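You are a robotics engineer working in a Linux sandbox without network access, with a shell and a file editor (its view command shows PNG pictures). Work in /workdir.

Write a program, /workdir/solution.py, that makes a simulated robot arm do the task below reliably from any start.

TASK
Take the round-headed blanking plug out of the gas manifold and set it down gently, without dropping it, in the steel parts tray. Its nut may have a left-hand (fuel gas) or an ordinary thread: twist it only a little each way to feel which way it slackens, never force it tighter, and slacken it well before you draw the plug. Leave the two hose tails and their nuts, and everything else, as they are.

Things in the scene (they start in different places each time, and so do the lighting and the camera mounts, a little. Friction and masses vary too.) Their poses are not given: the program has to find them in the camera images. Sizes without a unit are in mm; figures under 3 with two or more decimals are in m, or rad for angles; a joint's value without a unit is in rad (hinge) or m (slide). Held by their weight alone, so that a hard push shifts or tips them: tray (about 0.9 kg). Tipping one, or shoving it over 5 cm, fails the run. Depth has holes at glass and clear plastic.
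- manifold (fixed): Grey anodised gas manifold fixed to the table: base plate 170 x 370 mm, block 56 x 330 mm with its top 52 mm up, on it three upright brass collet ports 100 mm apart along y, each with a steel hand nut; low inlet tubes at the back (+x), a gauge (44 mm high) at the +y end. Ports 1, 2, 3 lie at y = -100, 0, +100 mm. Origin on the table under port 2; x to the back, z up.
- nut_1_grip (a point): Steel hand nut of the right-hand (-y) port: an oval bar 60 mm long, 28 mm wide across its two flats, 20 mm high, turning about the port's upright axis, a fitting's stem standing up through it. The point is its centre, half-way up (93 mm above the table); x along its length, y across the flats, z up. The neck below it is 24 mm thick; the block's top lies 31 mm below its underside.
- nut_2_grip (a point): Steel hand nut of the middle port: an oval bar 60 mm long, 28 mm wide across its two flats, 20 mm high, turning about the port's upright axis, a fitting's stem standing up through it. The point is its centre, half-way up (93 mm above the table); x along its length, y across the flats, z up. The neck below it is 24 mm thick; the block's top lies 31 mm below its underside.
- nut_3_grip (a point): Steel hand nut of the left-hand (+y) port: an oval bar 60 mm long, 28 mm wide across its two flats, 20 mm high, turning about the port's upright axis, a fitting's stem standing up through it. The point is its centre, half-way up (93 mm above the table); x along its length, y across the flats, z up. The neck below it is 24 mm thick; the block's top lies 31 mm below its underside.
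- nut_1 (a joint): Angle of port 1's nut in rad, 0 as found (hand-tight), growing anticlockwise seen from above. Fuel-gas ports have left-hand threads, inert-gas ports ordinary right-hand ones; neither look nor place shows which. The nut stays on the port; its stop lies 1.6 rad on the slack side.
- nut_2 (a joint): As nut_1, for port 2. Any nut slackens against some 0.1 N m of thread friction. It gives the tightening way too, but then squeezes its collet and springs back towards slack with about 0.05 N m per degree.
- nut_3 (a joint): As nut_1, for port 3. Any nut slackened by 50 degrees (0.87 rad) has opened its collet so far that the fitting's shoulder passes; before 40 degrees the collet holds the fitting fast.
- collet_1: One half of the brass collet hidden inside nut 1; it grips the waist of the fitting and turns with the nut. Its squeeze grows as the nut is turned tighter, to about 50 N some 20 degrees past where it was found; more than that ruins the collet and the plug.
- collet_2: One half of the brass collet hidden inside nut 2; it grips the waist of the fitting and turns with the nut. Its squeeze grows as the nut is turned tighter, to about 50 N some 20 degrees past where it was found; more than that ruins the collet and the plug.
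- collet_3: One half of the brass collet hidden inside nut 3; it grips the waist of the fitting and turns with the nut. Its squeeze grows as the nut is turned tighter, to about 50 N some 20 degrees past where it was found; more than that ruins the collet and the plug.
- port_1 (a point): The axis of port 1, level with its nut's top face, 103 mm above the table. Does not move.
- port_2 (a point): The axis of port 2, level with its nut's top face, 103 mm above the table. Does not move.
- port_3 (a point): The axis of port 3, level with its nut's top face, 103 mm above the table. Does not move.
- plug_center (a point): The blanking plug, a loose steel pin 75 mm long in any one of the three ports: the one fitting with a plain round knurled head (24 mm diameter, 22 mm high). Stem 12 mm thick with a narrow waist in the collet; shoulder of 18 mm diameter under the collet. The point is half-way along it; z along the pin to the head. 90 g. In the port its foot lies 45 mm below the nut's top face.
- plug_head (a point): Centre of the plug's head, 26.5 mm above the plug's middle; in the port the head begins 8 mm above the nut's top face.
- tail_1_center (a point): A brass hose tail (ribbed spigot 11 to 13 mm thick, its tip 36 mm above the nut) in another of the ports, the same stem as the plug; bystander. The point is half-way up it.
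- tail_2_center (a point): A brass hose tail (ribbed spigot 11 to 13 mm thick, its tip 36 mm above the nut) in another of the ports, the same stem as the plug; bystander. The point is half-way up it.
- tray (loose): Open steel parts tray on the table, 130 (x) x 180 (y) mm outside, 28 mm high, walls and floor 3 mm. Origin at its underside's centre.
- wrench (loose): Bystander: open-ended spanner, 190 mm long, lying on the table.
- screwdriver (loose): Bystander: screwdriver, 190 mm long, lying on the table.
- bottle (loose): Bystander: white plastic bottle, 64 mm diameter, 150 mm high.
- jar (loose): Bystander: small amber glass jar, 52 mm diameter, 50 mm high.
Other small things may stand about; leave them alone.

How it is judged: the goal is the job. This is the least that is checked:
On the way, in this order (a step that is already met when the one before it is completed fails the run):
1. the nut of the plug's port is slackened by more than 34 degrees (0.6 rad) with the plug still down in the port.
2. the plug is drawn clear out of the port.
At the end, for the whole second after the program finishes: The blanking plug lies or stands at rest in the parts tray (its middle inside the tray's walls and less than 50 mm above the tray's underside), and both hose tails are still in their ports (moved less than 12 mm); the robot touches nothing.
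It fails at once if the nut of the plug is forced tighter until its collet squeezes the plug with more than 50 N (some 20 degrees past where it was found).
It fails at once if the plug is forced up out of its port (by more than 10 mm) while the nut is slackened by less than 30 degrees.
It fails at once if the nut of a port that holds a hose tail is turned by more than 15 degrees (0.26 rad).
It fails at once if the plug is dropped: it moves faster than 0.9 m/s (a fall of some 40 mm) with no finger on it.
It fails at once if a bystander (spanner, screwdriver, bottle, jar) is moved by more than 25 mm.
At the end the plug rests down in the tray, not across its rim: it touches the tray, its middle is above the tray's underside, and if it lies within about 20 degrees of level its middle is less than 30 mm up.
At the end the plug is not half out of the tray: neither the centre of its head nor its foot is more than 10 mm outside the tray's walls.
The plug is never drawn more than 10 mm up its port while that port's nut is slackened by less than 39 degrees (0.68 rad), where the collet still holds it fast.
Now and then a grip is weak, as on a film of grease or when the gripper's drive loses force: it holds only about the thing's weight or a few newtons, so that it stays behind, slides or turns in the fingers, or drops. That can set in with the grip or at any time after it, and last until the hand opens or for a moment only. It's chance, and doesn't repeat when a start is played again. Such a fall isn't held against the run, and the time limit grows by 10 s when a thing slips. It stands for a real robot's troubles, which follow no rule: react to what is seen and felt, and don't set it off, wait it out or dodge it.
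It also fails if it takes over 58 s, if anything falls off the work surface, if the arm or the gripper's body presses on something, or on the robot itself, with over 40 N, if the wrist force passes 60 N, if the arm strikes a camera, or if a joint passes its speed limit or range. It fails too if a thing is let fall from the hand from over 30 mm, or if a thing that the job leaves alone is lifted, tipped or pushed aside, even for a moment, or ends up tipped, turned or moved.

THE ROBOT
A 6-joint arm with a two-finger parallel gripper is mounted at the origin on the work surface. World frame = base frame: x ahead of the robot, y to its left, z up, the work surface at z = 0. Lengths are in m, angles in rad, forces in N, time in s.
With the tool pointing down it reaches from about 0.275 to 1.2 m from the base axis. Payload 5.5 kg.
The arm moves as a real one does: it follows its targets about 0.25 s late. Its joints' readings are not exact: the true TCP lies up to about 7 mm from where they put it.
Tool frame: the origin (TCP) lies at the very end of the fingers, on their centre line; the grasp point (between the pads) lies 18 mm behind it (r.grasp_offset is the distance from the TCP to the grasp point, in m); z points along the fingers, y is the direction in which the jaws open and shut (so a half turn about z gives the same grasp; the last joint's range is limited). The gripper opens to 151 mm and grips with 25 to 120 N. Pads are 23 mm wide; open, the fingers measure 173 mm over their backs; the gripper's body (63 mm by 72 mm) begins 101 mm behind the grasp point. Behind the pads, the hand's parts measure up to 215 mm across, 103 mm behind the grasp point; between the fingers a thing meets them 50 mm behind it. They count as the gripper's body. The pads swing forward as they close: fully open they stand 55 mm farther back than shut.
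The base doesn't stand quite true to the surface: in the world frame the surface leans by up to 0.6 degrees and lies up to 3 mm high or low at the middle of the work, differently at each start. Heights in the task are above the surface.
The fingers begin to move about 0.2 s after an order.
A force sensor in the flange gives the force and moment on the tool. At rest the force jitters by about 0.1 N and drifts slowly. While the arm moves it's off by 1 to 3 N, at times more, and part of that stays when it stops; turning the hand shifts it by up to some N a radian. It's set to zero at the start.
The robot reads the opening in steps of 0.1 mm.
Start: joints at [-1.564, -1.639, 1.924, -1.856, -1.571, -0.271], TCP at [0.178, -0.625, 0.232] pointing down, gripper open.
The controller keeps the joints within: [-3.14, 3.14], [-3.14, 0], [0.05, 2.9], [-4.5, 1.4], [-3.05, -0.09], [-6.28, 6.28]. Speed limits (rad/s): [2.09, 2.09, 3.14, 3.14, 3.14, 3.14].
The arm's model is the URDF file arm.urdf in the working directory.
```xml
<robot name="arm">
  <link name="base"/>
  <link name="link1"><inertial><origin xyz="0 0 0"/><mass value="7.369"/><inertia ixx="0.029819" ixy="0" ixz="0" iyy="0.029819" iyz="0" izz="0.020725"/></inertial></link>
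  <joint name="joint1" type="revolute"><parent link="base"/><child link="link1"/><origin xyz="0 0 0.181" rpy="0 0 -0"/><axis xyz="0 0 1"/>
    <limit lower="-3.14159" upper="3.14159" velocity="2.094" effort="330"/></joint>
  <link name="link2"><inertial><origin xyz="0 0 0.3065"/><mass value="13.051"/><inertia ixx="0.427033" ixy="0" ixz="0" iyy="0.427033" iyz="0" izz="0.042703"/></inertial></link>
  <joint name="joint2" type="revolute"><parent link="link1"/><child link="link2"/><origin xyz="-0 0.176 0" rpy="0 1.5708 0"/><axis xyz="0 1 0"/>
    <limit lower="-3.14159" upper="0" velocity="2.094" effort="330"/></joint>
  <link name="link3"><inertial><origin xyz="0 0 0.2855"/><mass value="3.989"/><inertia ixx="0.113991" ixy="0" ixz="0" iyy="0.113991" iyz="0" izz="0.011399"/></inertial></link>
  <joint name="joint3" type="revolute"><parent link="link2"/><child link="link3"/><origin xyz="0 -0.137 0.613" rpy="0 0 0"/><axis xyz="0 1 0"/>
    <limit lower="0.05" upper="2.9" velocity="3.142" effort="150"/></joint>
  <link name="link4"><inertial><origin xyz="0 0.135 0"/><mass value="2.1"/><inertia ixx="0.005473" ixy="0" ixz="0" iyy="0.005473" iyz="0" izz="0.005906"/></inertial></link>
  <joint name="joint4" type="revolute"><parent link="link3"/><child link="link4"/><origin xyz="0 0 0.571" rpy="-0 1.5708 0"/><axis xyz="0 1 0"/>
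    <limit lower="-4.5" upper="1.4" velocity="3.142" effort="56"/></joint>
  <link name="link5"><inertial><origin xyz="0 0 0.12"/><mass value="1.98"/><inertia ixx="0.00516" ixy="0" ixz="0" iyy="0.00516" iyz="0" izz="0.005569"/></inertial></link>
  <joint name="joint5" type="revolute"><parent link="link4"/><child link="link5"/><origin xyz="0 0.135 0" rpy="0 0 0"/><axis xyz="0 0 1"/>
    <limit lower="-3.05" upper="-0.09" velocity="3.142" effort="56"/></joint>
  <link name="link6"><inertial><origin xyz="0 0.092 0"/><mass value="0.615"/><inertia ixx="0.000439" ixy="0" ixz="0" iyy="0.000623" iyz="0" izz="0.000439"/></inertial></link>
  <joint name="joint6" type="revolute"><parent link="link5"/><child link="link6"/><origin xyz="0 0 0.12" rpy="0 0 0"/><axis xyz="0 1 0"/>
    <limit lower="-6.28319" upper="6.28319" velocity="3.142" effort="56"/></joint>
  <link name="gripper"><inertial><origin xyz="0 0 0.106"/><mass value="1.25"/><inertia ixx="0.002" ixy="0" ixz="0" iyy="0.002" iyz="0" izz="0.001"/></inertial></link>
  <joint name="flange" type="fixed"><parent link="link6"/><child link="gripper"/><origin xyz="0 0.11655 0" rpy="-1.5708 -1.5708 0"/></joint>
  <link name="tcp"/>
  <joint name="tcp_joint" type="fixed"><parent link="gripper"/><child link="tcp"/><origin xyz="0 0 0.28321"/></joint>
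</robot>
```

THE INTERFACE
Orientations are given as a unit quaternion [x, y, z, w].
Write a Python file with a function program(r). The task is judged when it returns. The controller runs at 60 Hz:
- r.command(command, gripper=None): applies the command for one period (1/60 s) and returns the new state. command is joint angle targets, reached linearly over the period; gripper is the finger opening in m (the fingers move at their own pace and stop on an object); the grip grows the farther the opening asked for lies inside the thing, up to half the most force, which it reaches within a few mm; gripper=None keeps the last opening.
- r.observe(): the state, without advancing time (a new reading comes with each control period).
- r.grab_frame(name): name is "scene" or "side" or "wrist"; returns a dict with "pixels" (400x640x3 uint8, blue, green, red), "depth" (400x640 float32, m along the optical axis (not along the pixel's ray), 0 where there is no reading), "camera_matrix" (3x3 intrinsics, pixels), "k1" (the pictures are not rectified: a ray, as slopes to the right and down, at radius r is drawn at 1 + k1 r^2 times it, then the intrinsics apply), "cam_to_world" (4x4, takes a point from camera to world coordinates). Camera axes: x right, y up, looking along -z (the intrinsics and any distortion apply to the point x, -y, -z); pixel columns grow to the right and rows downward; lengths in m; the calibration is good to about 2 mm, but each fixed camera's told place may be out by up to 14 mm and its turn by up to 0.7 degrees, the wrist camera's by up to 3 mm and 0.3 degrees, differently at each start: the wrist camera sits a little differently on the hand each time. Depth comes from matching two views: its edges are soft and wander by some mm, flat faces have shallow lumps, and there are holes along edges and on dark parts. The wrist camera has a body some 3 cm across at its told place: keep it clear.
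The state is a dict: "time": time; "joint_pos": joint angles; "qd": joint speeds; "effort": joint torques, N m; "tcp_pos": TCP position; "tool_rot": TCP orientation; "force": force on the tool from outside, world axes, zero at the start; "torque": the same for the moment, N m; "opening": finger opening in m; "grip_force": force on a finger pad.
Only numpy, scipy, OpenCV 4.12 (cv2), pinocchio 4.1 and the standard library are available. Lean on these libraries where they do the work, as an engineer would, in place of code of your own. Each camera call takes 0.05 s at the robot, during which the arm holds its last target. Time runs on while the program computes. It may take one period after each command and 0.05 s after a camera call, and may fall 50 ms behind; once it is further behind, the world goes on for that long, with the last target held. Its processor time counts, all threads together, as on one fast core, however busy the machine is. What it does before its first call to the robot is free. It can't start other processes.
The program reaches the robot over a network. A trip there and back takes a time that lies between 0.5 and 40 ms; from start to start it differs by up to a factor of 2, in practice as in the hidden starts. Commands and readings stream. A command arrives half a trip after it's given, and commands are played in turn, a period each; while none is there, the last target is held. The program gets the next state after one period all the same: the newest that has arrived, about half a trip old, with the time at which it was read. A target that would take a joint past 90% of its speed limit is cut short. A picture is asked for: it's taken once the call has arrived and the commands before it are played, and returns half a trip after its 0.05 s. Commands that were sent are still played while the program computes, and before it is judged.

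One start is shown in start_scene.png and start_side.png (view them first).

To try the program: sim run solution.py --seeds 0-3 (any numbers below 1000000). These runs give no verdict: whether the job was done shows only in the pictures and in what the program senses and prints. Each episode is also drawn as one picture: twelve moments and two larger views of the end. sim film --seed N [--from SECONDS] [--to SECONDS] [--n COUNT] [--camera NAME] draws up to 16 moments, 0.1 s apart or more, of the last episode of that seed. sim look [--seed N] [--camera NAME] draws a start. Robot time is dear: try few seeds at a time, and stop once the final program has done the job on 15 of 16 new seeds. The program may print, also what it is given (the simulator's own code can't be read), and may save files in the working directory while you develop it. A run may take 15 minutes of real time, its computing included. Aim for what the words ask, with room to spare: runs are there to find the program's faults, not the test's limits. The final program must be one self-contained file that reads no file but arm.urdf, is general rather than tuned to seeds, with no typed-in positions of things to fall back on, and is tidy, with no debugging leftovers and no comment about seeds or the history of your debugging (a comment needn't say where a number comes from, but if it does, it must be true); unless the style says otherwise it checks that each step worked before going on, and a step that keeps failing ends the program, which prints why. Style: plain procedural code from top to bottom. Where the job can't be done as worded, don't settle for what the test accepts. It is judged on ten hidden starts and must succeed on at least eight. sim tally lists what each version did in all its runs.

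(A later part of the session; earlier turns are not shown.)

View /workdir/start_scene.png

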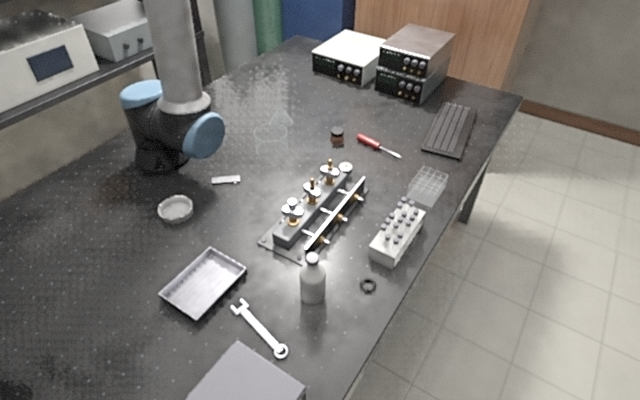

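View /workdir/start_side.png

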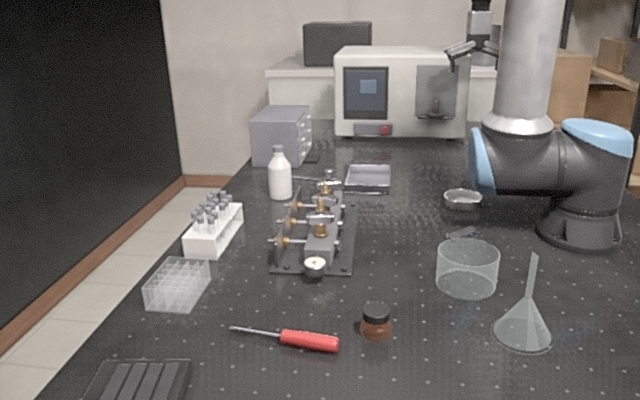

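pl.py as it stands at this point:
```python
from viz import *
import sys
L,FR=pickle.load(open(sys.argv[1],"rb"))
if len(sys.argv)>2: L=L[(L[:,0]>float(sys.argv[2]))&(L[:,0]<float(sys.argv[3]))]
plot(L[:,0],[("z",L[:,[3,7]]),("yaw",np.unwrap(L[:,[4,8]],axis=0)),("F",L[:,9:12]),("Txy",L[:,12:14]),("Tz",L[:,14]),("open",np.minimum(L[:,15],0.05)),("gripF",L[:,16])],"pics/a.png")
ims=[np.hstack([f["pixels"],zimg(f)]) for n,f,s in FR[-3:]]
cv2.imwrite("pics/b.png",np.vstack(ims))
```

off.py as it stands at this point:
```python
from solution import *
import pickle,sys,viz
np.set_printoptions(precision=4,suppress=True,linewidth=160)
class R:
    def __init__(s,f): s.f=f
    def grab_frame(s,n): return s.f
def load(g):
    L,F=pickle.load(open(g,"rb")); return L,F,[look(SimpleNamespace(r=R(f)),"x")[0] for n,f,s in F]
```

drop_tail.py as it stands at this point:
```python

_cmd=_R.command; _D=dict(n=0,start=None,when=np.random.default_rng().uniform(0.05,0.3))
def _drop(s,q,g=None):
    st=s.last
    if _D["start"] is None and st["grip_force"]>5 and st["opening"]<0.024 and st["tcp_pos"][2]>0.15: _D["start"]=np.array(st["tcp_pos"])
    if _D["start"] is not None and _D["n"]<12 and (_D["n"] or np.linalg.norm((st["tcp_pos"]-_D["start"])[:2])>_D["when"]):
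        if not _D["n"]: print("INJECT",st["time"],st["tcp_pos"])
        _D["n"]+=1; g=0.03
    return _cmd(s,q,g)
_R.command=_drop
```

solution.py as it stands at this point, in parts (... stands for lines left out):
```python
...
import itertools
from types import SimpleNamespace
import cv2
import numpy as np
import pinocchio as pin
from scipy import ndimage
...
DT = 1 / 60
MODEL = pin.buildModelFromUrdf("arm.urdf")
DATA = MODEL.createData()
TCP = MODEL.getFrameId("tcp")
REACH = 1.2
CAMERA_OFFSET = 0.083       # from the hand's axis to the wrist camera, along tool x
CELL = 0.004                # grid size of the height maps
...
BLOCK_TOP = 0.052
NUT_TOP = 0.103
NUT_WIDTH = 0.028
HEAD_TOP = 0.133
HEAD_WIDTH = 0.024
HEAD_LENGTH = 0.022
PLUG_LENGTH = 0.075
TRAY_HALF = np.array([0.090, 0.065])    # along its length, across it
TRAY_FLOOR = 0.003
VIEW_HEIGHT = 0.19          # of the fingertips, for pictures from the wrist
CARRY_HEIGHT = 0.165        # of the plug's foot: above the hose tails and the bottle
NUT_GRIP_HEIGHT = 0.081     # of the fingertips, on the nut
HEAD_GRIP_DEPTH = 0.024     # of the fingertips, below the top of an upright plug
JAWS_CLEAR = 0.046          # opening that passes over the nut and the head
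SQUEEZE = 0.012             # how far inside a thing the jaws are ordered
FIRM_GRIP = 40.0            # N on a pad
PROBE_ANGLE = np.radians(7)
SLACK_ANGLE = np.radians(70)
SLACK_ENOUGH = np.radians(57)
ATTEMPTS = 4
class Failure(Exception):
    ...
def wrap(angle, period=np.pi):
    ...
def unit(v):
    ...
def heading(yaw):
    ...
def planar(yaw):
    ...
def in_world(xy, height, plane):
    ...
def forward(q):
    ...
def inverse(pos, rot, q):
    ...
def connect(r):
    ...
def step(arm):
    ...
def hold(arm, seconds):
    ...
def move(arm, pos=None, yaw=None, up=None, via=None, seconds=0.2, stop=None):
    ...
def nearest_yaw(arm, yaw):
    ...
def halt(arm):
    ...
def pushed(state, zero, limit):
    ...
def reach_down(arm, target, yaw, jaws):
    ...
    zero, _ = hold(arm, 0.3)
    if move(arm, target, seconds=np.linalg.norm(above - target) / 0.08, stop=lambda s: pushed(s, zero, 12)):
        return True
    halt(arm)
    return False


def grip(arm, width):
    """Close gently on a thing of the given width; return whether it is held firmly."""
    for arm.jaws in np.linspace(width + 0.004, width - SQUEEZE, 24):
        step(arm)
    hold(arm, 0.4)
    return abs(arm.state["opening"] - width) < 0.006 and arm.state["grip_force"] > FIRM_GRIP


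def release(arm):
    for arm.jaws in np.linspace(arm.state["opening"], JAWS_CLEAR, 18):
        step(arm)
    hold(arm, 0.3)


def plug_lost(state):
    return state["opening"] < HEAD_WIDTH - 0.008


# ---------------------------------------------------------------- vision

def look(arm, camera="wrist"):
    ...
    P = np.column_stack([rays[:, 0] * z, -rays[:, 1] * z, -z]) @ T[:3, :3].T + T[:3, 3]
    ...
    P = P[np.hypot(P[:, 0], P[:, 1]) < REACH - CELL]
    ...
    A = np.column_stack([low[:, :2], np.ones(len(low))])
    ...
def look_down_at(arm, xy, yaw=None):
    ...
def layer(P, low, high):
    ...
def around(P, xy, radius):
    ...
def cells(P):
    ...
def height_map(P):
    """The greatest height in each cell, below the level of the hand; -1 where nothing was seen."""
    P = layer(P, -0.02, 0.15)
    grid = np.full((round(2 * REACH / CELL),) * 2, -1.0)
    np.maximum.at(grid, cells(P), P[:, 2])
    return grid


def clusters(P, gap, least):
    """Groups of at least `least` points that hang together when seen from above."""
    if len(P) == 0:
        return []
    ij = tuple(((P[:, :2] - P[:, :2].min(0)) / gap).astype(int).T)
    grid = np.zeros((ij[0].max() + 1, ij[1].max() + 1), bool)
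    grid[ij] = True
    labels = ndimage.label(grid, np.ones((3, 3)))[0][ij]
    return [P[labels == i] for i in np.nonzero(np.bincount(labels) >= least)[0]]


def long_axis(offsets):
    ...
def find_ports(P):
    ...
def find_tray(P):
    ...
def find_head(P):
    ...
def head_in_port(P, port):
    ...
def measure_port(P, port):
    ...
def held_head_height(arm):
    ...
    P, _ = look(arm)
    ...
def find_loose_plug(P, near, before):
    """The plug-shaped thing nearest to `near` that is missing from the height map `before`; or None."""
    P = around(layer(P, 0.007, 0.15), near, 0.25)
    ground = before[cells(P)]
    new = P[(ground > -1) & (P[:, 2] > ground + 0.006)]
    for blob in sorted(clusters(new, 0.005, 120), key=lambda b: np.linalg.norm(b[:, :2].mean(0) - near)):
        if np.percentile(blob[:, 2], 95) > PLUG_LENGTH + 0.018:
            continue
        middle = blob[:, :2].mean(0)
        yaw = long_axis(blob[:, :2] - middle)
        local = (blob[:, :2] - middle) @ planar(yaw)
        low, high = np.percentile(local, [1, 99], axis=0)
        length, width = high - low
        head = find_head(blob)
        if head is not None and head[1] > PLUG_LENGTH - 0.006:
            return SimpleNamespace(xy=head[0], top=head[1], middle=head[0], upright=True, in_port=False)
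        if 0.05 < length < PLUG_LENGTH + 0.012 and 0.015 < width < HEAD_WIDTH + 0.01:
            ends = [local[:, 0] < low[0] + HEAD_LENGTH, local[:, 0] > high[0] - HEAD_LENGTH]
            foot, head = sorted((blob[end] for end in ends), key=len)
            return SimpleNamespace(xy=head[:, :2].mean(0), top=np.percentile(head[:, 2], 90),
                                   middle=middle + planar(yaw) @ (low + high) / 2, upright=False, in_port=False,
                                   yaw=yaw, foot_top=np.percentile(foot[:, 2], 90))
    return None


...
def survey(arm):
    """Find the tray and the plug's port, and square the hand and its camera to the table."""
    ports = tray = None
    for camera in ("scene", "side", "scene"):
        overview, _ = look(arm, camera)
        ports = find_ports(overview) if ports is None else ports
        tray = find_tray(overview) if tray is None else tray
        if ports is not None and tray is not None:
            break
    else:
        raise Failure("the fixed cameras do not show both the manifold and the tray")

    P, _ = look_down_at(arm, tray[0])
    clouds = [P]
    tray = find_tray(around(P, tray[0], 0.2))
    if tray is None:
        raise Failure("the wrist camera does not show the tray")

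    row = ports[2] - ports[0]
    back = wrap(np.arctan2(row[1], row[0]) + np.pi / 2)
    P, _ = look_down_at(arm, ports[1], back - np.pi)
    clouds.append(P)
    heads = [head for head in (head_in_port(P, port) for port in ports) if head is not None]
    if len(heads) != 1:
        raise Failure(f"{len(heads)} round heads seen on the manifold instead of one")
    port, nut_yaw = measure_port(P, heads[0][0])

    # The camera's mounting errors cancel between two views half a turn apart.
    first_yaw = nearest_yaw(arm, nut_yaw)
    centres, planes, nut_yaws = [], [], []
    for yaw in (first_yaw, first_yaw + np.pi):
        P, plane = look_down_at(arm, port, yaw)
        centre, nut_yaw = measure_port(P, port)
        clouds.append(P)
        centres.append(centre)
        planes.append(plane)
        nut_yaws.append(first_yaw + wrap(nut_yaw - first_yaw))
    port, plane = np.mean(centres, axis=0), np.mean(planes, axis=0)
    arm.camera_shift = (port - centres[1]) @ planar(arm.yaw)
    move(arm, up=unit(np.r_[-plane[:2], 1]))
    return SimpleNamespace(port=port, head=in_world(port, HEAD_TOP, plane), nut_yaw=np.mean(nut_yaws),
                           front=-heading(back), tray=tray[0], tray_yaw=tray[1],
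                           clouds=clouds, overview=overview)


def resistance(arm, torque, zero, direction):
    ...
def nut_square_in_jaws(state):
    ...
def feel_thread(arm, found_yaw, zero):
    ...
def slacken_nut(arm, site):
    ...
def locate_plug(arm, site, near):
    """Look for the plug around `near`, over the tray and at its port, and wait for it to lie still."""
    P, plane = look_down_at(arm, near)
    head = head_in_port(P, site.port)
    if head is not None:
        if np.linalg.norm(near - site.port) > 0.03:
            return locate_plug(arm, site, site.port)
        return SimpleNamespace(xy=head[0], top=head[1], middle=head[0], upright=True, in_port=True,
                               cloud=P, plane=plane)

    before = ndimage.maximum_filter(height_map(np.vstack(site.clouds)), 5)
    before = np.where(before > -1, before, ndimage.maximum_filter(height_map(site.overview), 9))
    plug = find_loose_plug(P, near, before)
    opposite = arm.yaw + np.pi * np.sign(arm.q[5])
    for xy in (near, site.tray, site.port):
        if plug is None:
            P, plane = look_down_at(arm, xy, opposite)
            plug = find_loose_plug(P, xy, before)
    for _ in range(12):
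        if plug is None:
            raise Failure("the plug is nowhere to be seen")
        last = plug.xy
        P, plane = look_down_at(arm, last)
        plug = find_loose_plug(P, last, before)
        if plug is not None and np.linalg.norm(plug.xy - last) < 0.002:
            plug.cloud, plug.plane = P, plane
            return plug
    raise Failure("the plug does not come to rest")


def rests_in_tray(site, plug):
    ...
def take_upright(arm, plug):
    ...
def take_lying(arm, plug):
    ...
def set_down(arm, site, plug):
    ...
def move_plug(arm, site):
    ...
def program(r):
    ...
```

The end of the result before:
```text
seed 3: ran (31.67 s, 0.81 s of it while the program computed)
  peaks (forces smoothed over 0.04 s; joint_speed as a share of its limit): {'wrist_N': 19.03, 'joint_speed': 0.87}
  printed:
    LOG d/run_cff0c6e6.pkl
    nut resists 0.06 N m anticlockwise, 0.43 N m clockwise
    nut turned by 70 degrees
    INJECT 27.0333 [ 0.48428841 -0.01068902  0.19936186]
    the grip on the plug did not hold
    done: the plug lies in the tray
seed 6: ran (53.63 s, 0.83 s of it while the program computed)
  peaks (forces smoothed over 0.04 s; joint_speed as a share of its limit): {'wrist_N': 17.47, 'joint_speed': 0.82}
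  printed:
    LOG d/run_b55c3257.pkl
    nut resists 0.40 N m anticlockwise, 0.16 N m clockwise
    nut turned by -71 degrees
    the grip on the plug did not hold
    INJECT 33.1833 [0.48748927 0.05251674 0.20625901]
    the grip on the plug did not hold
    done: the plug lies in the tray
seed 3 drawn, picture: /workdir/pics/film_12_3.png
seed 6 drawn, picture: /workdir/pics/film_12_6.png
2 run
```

```bash
cd /workdir; sim film --seed 3 --from 26.8 --to 29 --n 12 --camera scene; sim film --seed 6 --from 33 --to 53.6 --n 16 --camera scene;  python pl.py d/run_b55c3257.pkl 20 54
```

View /workdir/pics/film_12_3.png

View /workdir/pics/film_12_6.png

View /workdir/pics/a.png

```text
picture: /workdir/pics/part_0_3.png
picture: /workdir/pics/part_1_6.png
```

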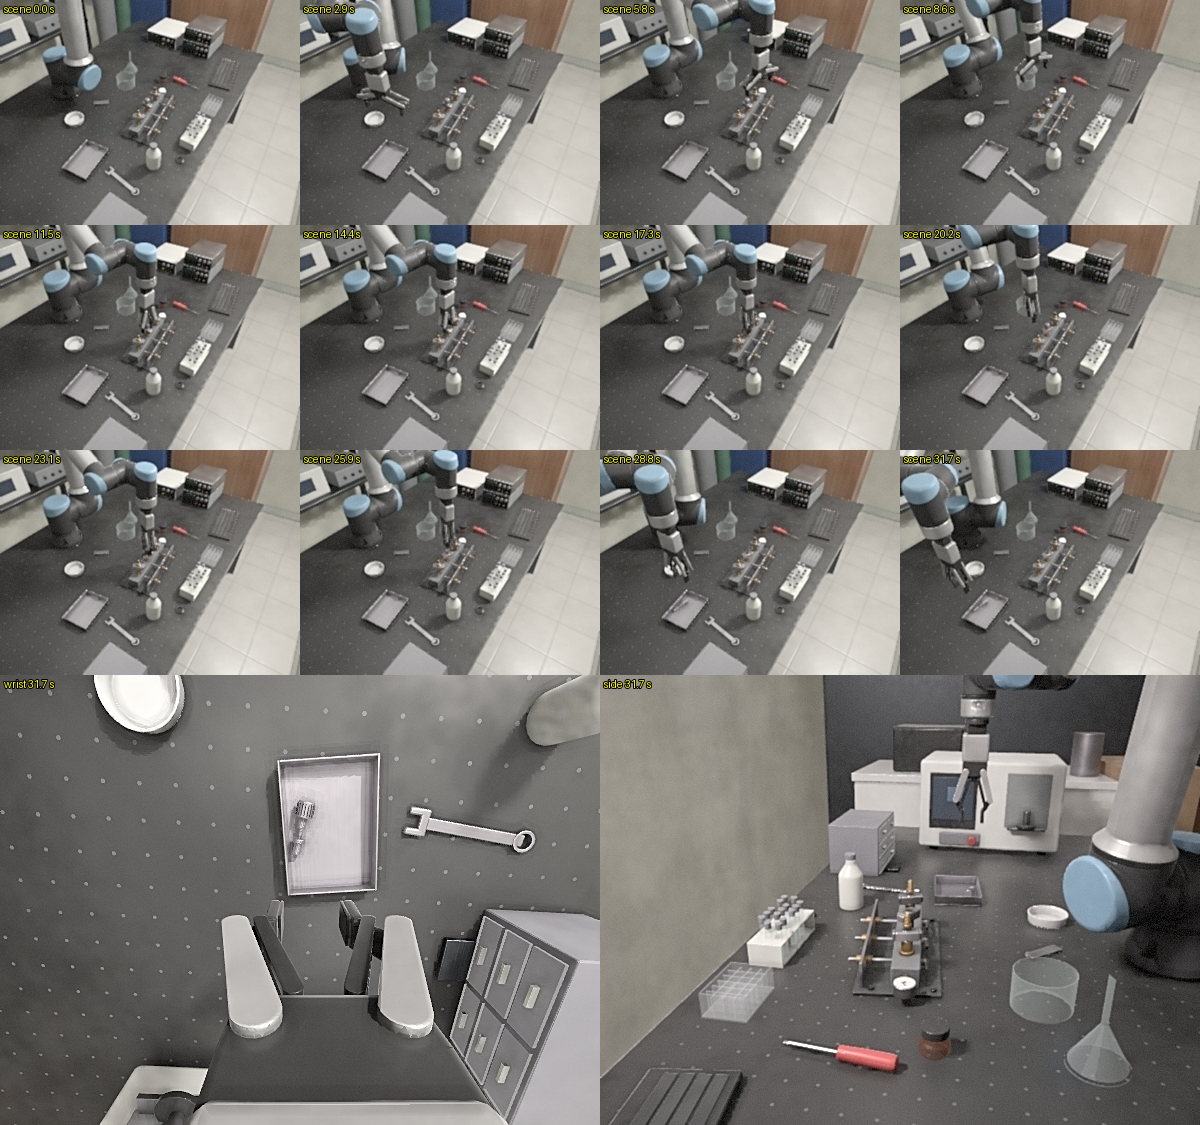

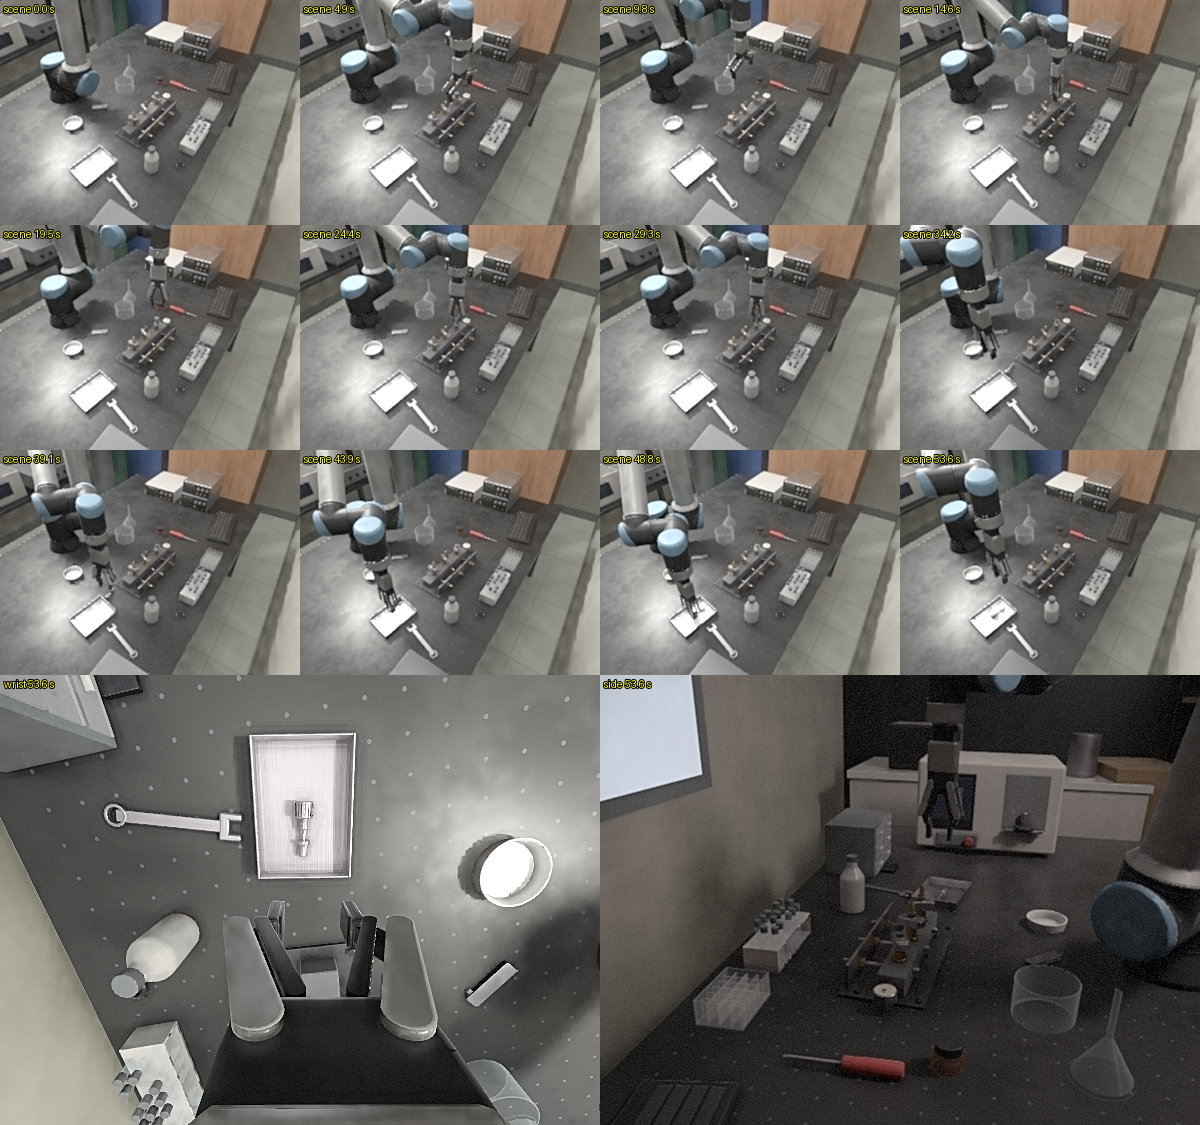

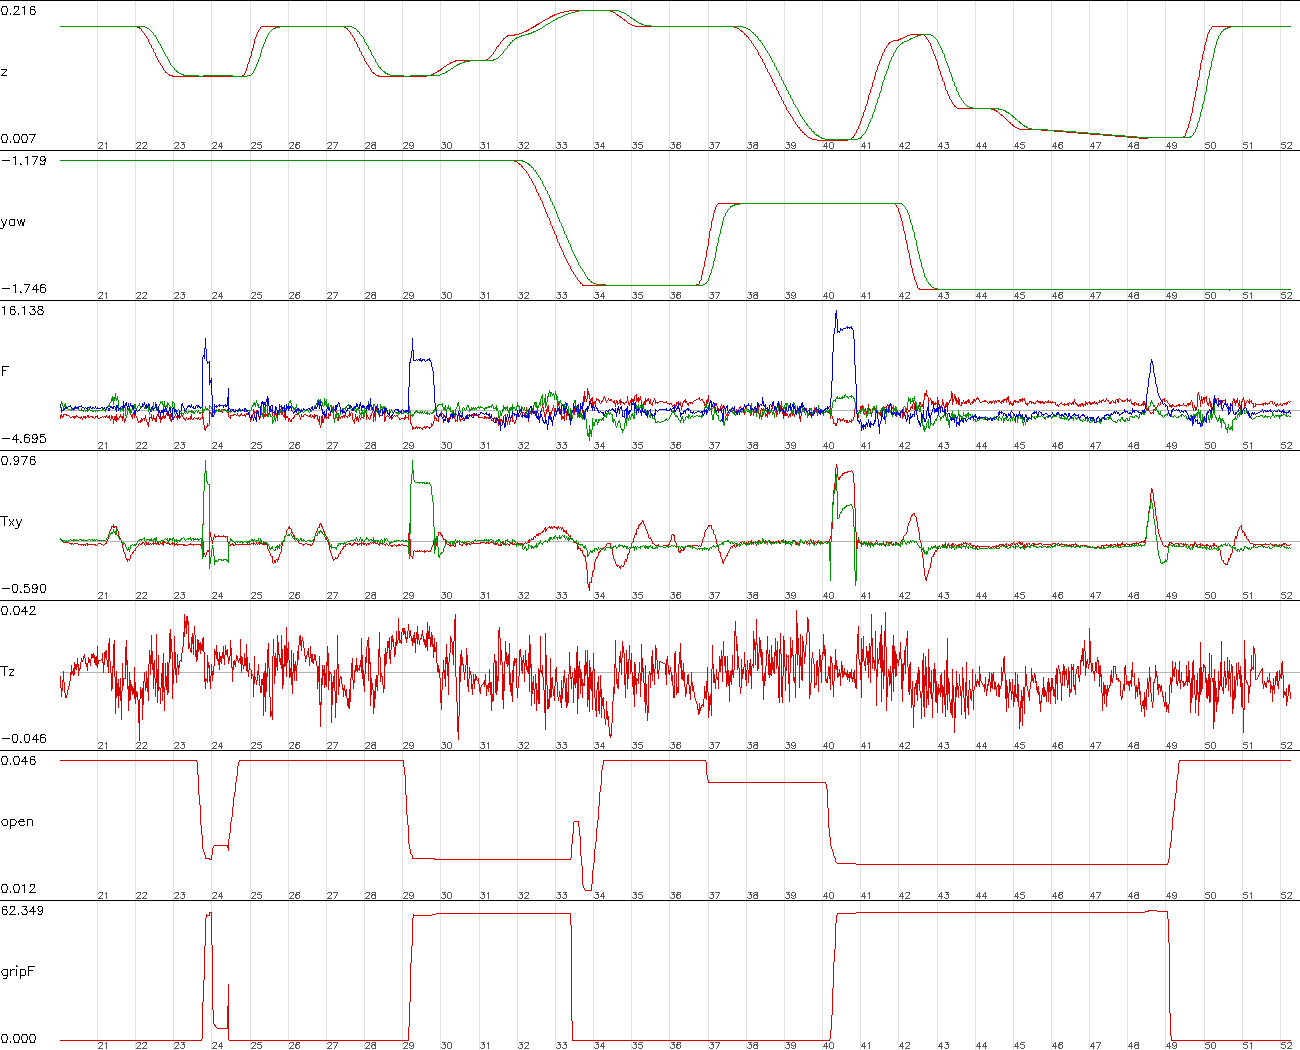

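```bash
cd /workdir; python - <<'E'
s=open("solution.py").read()
a=s.index("def grip(arm"); b=s.index("def release")
s=s[:a]+'''def grip(arm, width):
    """Close gently on a thing of the given width, anew if the grip is weak; return whether it is firm."""
    for _ in range(2):
        for arm.jaws in np.linspace(width + 0.004, width - SQUEEZE, 24):
            step(arm)
        hold(arm, 0.4)
        if abs(arm.state["opening"] - width) < 0.007 and arm.state["grip_force"] > FIRM_GRIP:
            return True
        print(f"poor grip: {arm.state['grip_force']:.0f} N at {1000 * arm.state['opening']:.0f} mm")
        arm.jaws = width + 0.014
        hold(arm, 0.4)
    return False


'''+s[b:]
open("solution.py","w").write(s)
E
sed -i 's/uniform(0.05,0.3)/uniform(0.0,0.004)/; s/\[2\]>0.15/[2]>0.14/' drop_tail.py
cat solution.py dbg_tail.py drop_tail.py > drop.py; sim run drop.py --seeds 7-9
```

```text
seed 7: ran (48.47 s, 0.85 s of it while the program computed)
  peaks (forces smoothed over 0.04 s; joint_speed as a share of its limit): {'wrist_N': 18.43, 'joint_speed': 0.86}
  printed:
    LOG d/run_be96da57.pkl
    nut resists 0.35 N m anticlockwise, 0.13 N m clockwise
    nut turned by -71 degrees
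    INJECT 26.7583 [0.54381238 0.03743967 0.16975151]
    the grip on the plug did not hold
    done: the plug lies in the tray
seed 8: ran (56.79 s, 0.82 s of it while the program computed)
  peaks (forces smoothed over 0.04 s; joint_speed as a share of its limit): {'wrist_N': 16.77, 'joint_speed': 0.83}
  printed:
    LOG d/run_a542649c.pkl
    nut resists 0.44 N m anticlockwise, 0.08 N m clockwise
    nut turned by -70 degrees
    INJECT 26.1417 [0.55344494 0.04768998 0.15005979]
    the grip on the plug did not hold
    stopped: the plug is nowhere to be seen
seed 9: ran (47.63 s, 0.83 s of it while the program computed)
  peaks (forces smoothed over 0.04 s; joint_speed as a share of its limit): {'wrist_N': 21.17, 'joint_speed': 0.88}
  printed:
    LOG d/run_8a8fc65e.pkl
    nut resists 0.41 N m anticlockwise, 0.10 N m clockwise
    nut turned by -70 degrees
    INJECT 26.6 [0.49478278 0.14855589 0.17114193]
    the grip on the plug did not hold
    done: the plug lies in the tray
seed 7 drawn, picture: /workdir/pics/film_15_7.png
seed 8 drawn, picture: /workdir/pics/film_15_8.png
seed 9 drawn, picture: /workdir/pics/film_15_9.png
3 run
```

View /workdir/pics/film_15_8.png

```bash
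cd /workdir; python - <<'E'
from off import *
ims=[]
for g,idx in (("a542649c",(8,9,10,11)),("be96da57",(8,9)),("8a8fc65e",(8,9))):
    L,F=pickle.load(open(f"d/run_{g}.pkl","rb")); print([(round(s["time"],1)) for n,f,s in F])
    ims+=[F[i][1]["pixels"] for i in idx]
cv2.imwrite("pics/a.png",np.vstack([np.hstack(ims[i:i+2]) for i in range(0,8,2)]))
E
```

View /workdir/pics/a.png

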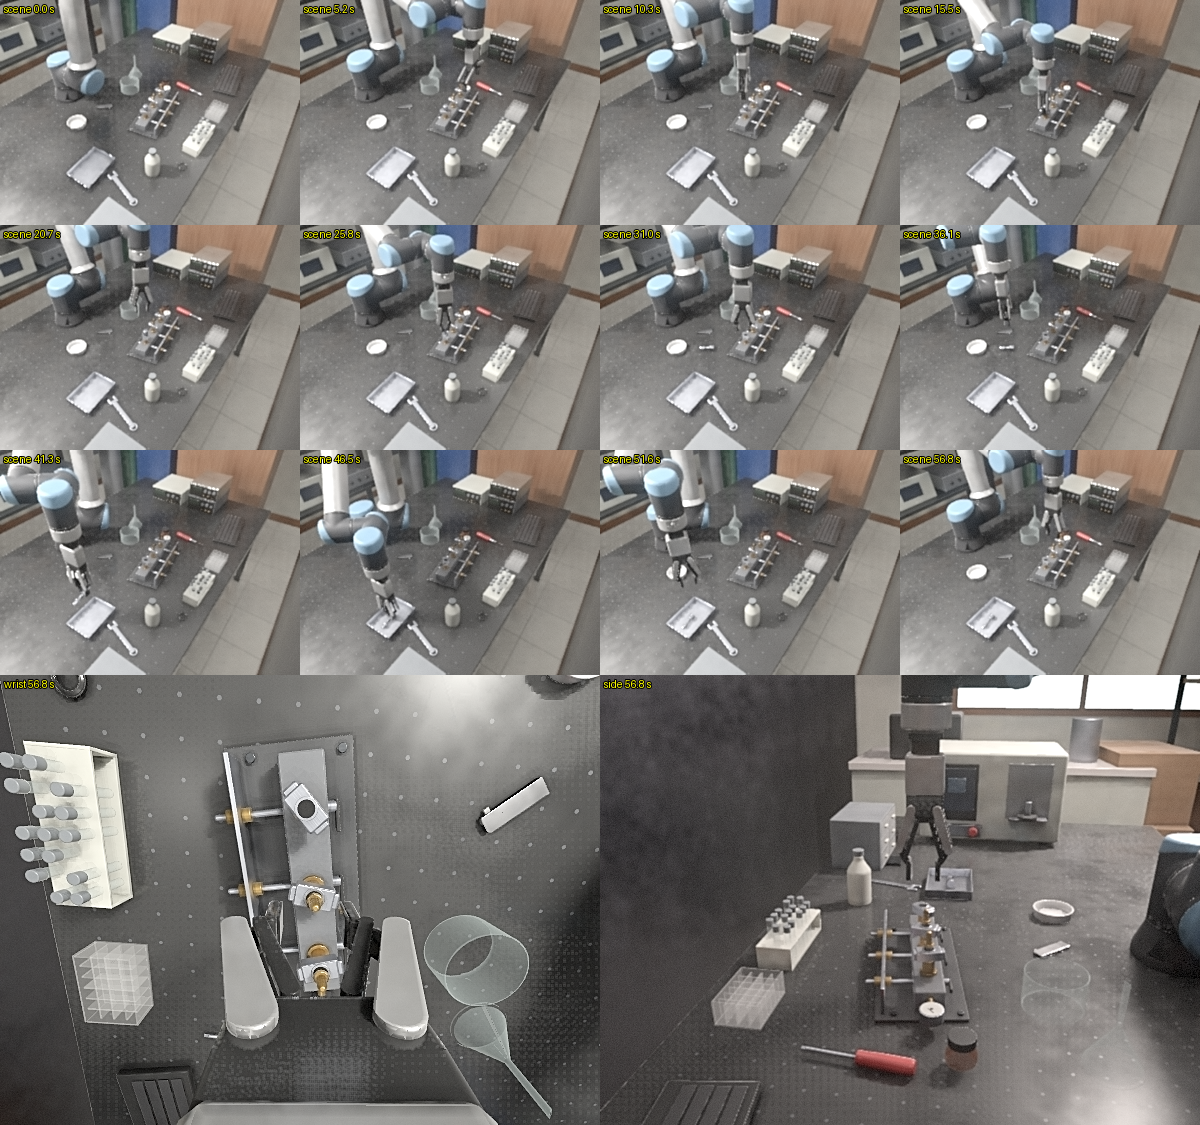

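```text
[0.0, 2.9, 5.0, 6.2, 9.2, 20.0, 20.8, 25.5, 28.6, 31.6, 33.1, 33.9, 42.5, 49.7, 52.8, 53.6, 55.4]
[0.0, 2.9, 5.1, 6.3, 9.4, 20.2, 21.0, 25.7, 29.1, 30.4, 31.2, 39.7, 46.2, 47.1]
[0.0, 2.9, 4.8, 6.1, 9.1, 20.0, 20.8, 25.4, 29.0, 30.1, 39.0, 45.4, 46.2]
```

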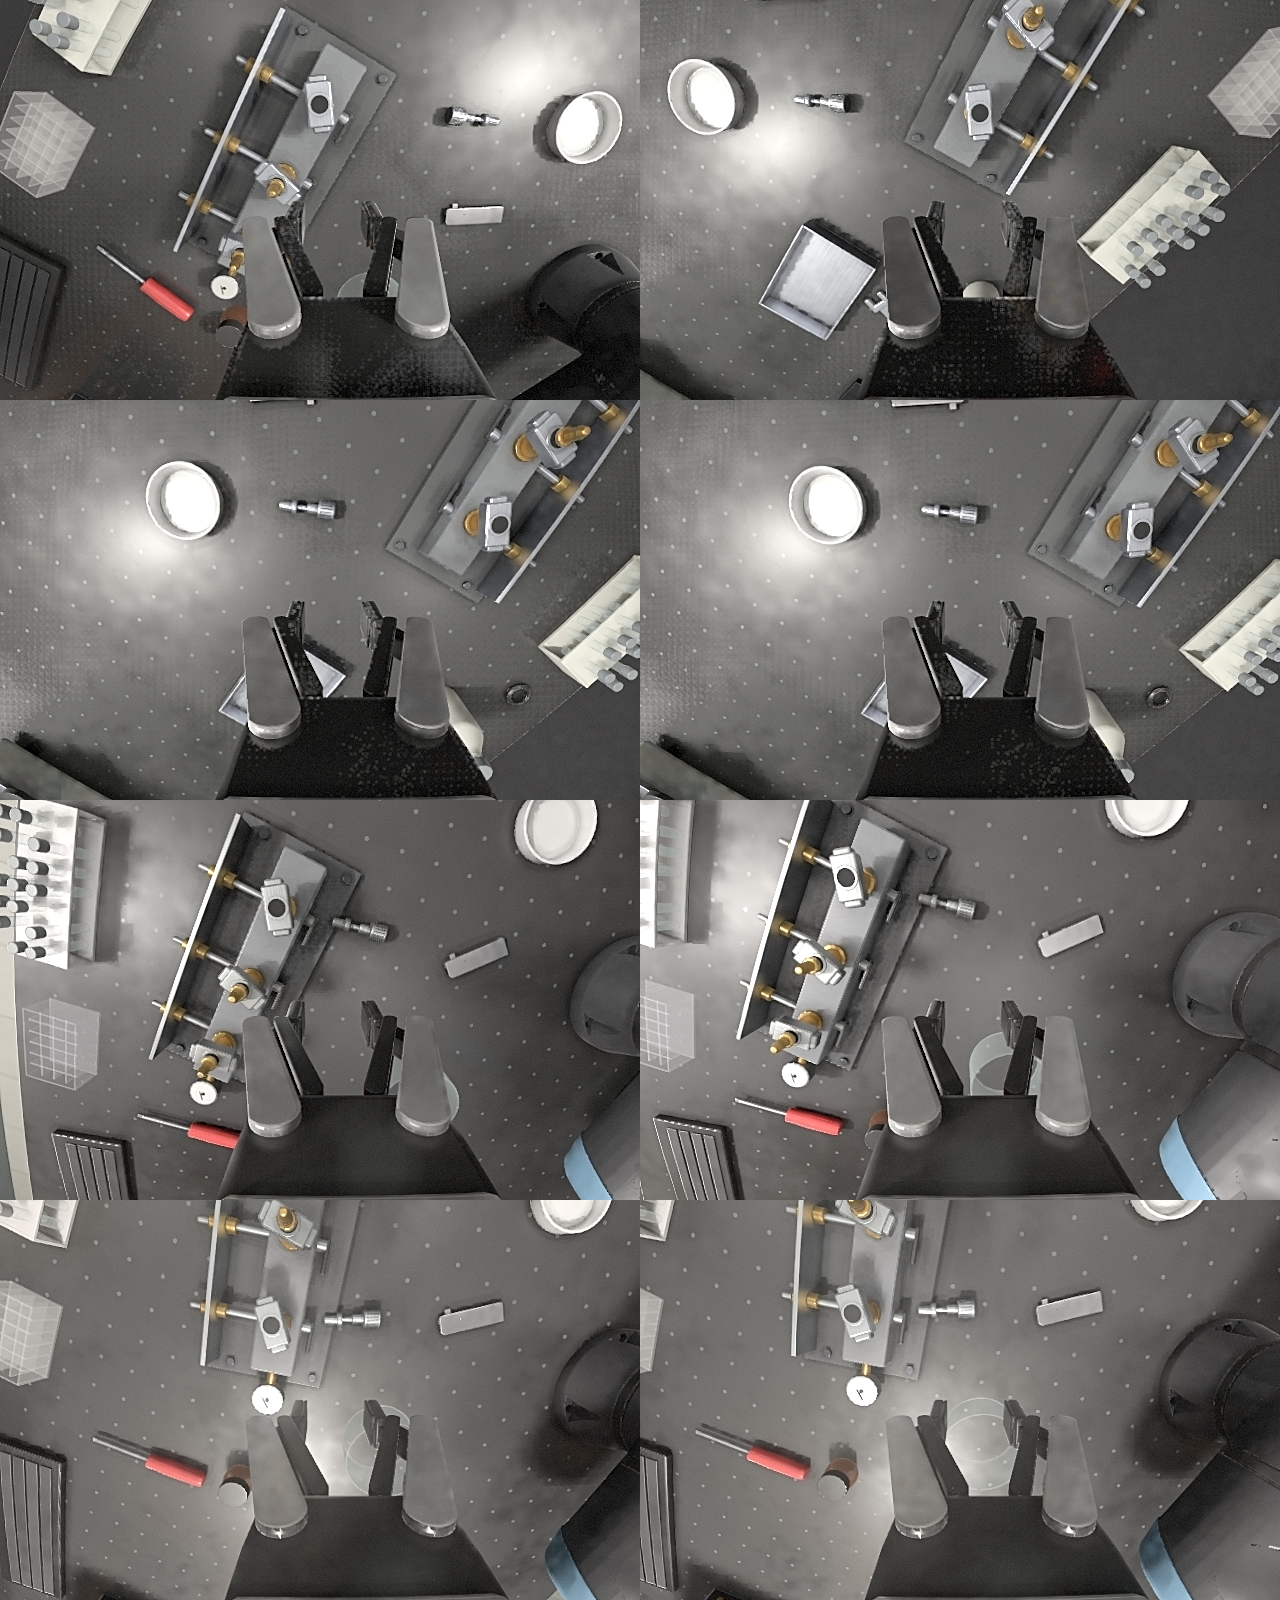

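```bash
cd /workdir; python - <<'E'
from off import *
L,F,C=load("d/run_a542649c.pkl")
before = ndimage.maximum_filter(height_map(np.vstack(C[1:5])), 5)
before = np.where(before > -1, before, ndimage.maximum_filter(height_map(C[0]), 9))
ims=[]
for i in (8,9,13,14,15):
    P=around(layer(C[i],.007,.15),F[i][1]["cam_to_world"][:2,3],.25); g=before[cells(P)]; new=P[(g>-1)&(P[:,2]>g+.006)]
    print(i)
    for b in clusters(new,.005,20): print("  ",len(b),b.mean(0),np.ptp(b,axis=0))
    f=F[i][1]; x=470 if i==8 else 180 if i==9 else 330
    ims.append(cv2.resize(np.vstack([f["pixels"][50:170,x-60:x+60],viz.zimg(f,-.01,.04)[50:170,x-60:x+60]]),None,fx=2.4,fy=2.4,interpolation=0))
cv2.imwrite("pics/a.png",np.hstack(ims))
E
```

View /workdir/pics/a.png

```text
8
   204 [ 0.3883 -0.0652  0.0162] [0.0588 0.0356 0.0166]
   36 [0.4625 0.1925 0.0575] [0.0478 0.0531 0.1281]
9
   29 [ 0.3487 -0.0946  0.012 ] [0.0076 0.0114 0.0062]
   156 [ 0.3864 -0.0673  0.0166] [0.035  0.0342 0.0161]
   27 [ 0.5576 -0.141   0.0404] [0.0411 0.0405 0.076 ]
13
   20 [ 0.4541 -0.4693  0.0576] [0.0304 0.0291 0.0776]
   76 [ 0.513  -0.3312  0.0226] [0.0245 0.0157 0.0166]
   43 [ 0.5251 -0.3659  0.0155] [0.013  0.033  0.0085]
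   20 [ 0.573  -0.4699  0.0316] [0.0033 0.0239 0.0227]
   42 [ 0.625  -0.4665  0.0345] [0.046  0.0416 0.0852]
14
   23 [ 0.3561 -0.1795  0.038 ] [0.0349 0.0313 0.0767]
   63 [ 0.5178 -0.3304  0.0236] [0.0232 0.0066 0.0154]
   128 [ 0.5285 -0.3689  0.0164] [0.012  0.0331 0.0103]
   20 [ 0.5347 -0.1616  0.0402] [0.0036 0.0418 0.0815]
   40 [ 0.5712 -0.1738  0.0331] [0.0572 0.0488 0.1305]
   103 [ 0.7524 -0.4264  0.0267] [0.0099 0.003  0.0399]
15
   20 [ 0.3511 -0.1756  0.0264] [0.0282 0.0233 0.0335]
   22 [ 0.4062 -0.1753  0.0362] [0.0291 0.0329 0.0921]
   25 [ 0.4446 -0.1353  0.0307] [0.0217 0.0417 0.0629]
   64 [ 0.518  -0.3303  0.0235] [0.0244 0.0062 0.017 ]
   131 [ 0.5286 -0.3691  0.0164] [0.0133 0.0329 0.0107]
   40 [ 0.565  -0.1733  0.0304] [0.0547 0.0427 0.0806]
   108 [ 0.7527 -0.4264  0.0275] [0.0102 0.0028 0.0394]
```

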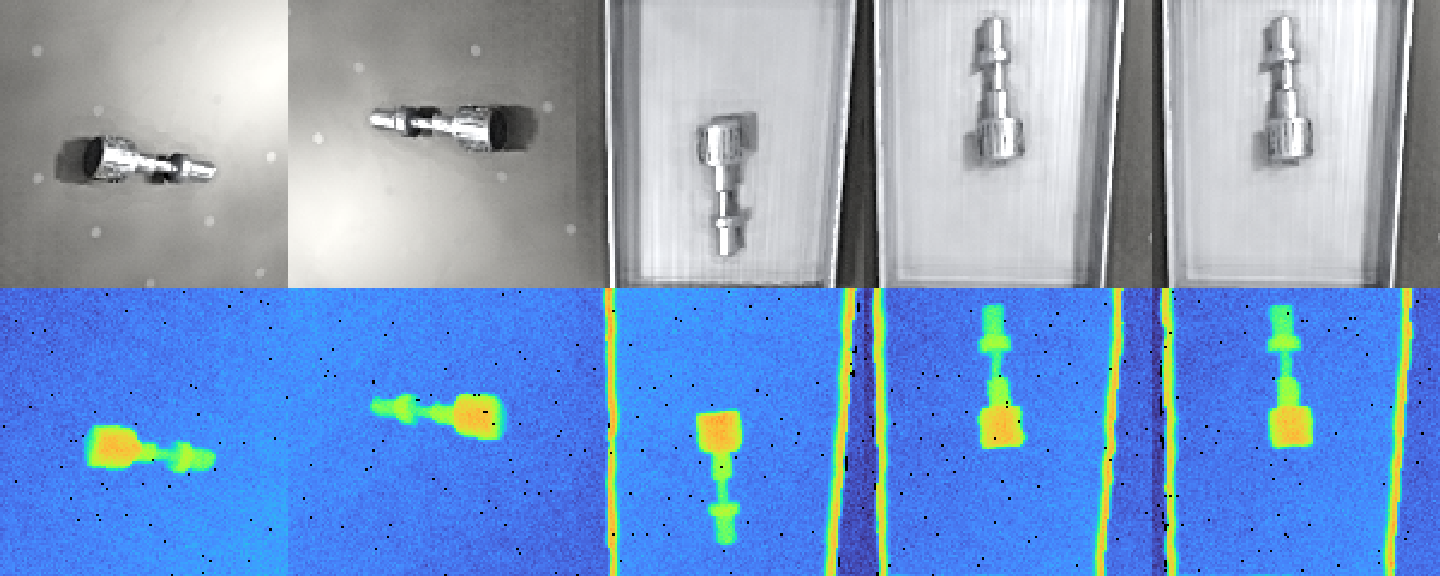

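```bash
cd /workdir; python - <<'E'
s=open("solution.py").read()
s=s.replace('''def clusters(P, gap''','''def scene_as_found(wrist_clouds, overview):
    """Height map with every thing grown by the cameras' error; infinite where nothing was seen.

    The lowest of the wrist views counts, as each has stray points of its own along the fingers' edges.
    """
    def grown(P, size):
        heights = height_map(P)
        return np.where(heights > -1, ndimage.maximum_filter(heights, size), np.inf)

    close = np.min([grown(P, 5) for P in wrist_clouds], axis=0)
    return np.where(np.isfinite(close), close, grown(overview, 9))


def clusters(P, gap''')
s=s.replace('''    ground = before[cells(P)]
    new = P[(ground > -1) & (P[:, 2] > ground + 0.006)]
    for blob in sorted(clusters(new, 0.005, 120)''','''    new = P[P[:, 2] > before[cells(P)] + 0.005]
    for blob in sorted(clusters(new, 0.006, 120)''')
s=s.replace('''    before = ndimage.maximum_filter(height_map(np.vstack(site.clouds)), 5)
    before = np.where(before > -1, before, ndimage.maximum_filter(height_map(site.overview), 9))
    plug = find_loose_plug(P, near, before)
''','''    plug = find_loose_plug(P, near, site.before)
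''')
s=s.replace("(P, xy, before)","(P, xy, site.before)").replace("(P, last, before)","(P, last, site.before)")
s=s.replace("clouds=clouds, overview=overview)","before=scene_as_found(clouds, overview))")
open("solution.py","w").write(s)
E
python - <<'E'
from off import *
import glob,time
for g in glob.glob("d/run_*"):
    L,F,C=load(g)
    if len(F)<9: continue
    t=time.time();before=scene_as_found(C[1:5],C[0]); print(g,round(time.time()-t,2))
    for i in range(5,len(F)):
        p=find_loose_plug(C[i],F[i][1]["cam_to_world"][:2,3],before)
        s=F[i][2]
        if s["grip_force"]>1 or s["time"]<27: 
            if p: print("   (unexpected)",i,p)
            continue
        print("  ",i,round(s["time"],1),p and (p.xy,round(p.top,3),p.upright,p.middle))
E
```

```text
d/run_b084153d.pkl 0.06
   9 35.3 (array([ 0.4838, -0.2993]), np.float64(0.078), True, array([ 0.4838, -0.2993]))
   10 36.1 (array([ 0.4833, -0.2988]), np.float64(0.078), True, array([ 0.4833, -0.2988]))
d/run_a542649c.pkl 0.05
   8 28.6 (array([ 0.4047, -0.0561]), np.float64(0.025), False, array([ 0.3809, -0.0716]))
   9 31.6 (array([ 0.4012, -0.0587]), np.float64(0.025), False, array([ 0.3872, -0.0704]))
   10 33.1 (array([ 0.3974, -0.0559]), np.float64(0.025), False, array([ 0.3761, -0.0724]))
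   11 33.9 (array([ 0.3975, -0.0559]), np.float64(0.025), False, array([ 0.376 , -0.0721]))
   13 49.7 (array([ 0.5141, -0.3238]), np.float64(0.028), False, array([ 0.5184, -0.3494]))
   14 52.8 (array([ 0.5183, -0.3229]), np.float64(0.028), False, array([ 0.5223, -0.3486]))
   15 53.6 (array([ 0.5181, -0.323 ]), np.float64(0.028), False, array([ 0.5224, -0.3486]))
   16 55.4 None
d/run_bb977243.pkl 0.05
   (unexpected) 8 namespace(xy=array([0.6841, 0.1091]), top=np.float64(0.042542218282653275), middle=array([0.6736, 0.0907]), upright=False, in_port=False, yaw=np.float64(0.9813125540892812), foot_top=np.float64(0.06323580292954524))
   10 41.7 (array([ 0.5218, -0.3283]), np.float64(0.078), True, array([ 0.5218, -0.3283]))
   11 42.6 (array([ 0.5219, -0.3281]), np.float64(0.078), True, array([ 0.5219, -0.3281]))
d/run_cff0c6e6.pkl 0.05
   8 29.0 (array([ 0.4492, -0.2944]), np.float64(0.028), False, array([ 0.4479, -0.318 ]))
   9 30.3 (array([ 0.448 , -0.2947]), np.float64(0.028), False, array([ 0.4461, -0.3202]))
d/run_be96da57.pkl 0.05
   (unexpected) 5 namespace(xy=array([0.666 , 0.1256]), top=np.float64(0.04281621474093232), middle=array([0.6546, 0.1184]), upright=False, in_port=False, yaw=np.float64(0.8193672971436909), foot_top=np.float64(0.0636114251862732))
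   (unexpected) 6 namespace(xy=array([0.6643, 0.1248]), top=np.float64(0.04324671709953851), middle=array([0.6543, 0.1157]), upright=False, in_port=False, yaw=np.float64(-2.381010539009326), foot_top=np.float64(0.06277600578593712))
   (unexpected) 7 namespace(xy=array([0.6675, 0.1259]), top=np.float64(0.04094387614577551), middle=array([0.6556, 0.1187]), upright=False, in_port=False, yaw=np.float64(0.8023926159590716), foot_top=np.float64(0.06267522412656125))
   8 29.1 (array([0.4182, 0.0311]), np.float64(0.024), False, array([0.4441, 0.0347]))
   9 30.4 (array([0.4197, 0.0342]), np.float64(0.024), False, array([0.4451, 0.0367]))
   10 31.2 (array([0.419 , 0.0336]), np.float64(0.024), False, array([0.4444, 0.0365]))
   12 46.2 (array([ 0.4954, -0.3169]), np.float64(0.028), False, array([ 0.4999, -0.3422]))
   13 47.1 (array([ 0.4954, -0.3169]), np.float64(0.028), False, array([ 0.5   , -0.3422]))
d/run_8a8fc65e.pkl 0.05
   8 29.0 (array([0.3914, 0.0869]), np.float64(0.024), False, array([0.4134, 0.1006]))
   9 30.1 (array([0.3914, 0.0888]), np.float64(0.024), False, array([0.4134, 0.1018]))
   11 45.4 (array([ 0.4962, -0.3263]), np.float64(0.027), False, array([ 0.4909, -0.3009]))
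   12 46.2 (array([ 0.4963, -0.3267]), np.float64(0.028), False, array([ 0.491 , -0.3014]))
d/run_f00f813b.pkl 0.05
   (unexpected) 5 namespace(xy=array([ 0.6643, -0.0541]), top=np.float64(0.06376917226455647), middle=array([ 0.6727, -0.0673]), upright=False, in_port=False, yaw=np.float64(1.8595479389567309), foot_top=np.float64(0.06330478447553611))
   9 34.8 (array([ 0.4875, -0.3179]), np.float64(0.078), True, array([ 0.4875, -0.3179]))
d/run_15d83b9c.pkl 0.05
   (unexpected) 7 namespace(xy=array([0.6498, 0.1498]), top=np.float64(0.04426874576857215), middle=array([0.6387, 0.1341]), upright=False, in_port=False, yaw=np.float64(0.8755662587413828), foot_top=np.float64(0.06362468835747276))
   9 35.5 (array([ 0.4878, -0.3143]), np.float64(0.078), True, array([ 0.4878, -0.3143]))
   10 36.4 (array([ 0.4881, -0.3146]), np.float64(0.078), True, array([ 0.4881, -0.3146]))
d/run_b55c3257.pkl 0.05
   9 35.7 (array([ 0.5048, -0.1861]), np.float64(0.025), False, array([ 0.4998, -0.1612]))
   10 36.6 (array([ 0.5047, -0.1863]), np.float64(0.024), False, array([ 0.4996, -0.1617]))
   12 51.4 (array([ 0.5215, -0.3071]), np.float64(0.027), False, array([ 0.5255, -0.2816]))
   13 52.2 (array([ 0.5215, -0.3071]), np.float64(0.028), False, array([ 0.5259, -0.2821]))
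```

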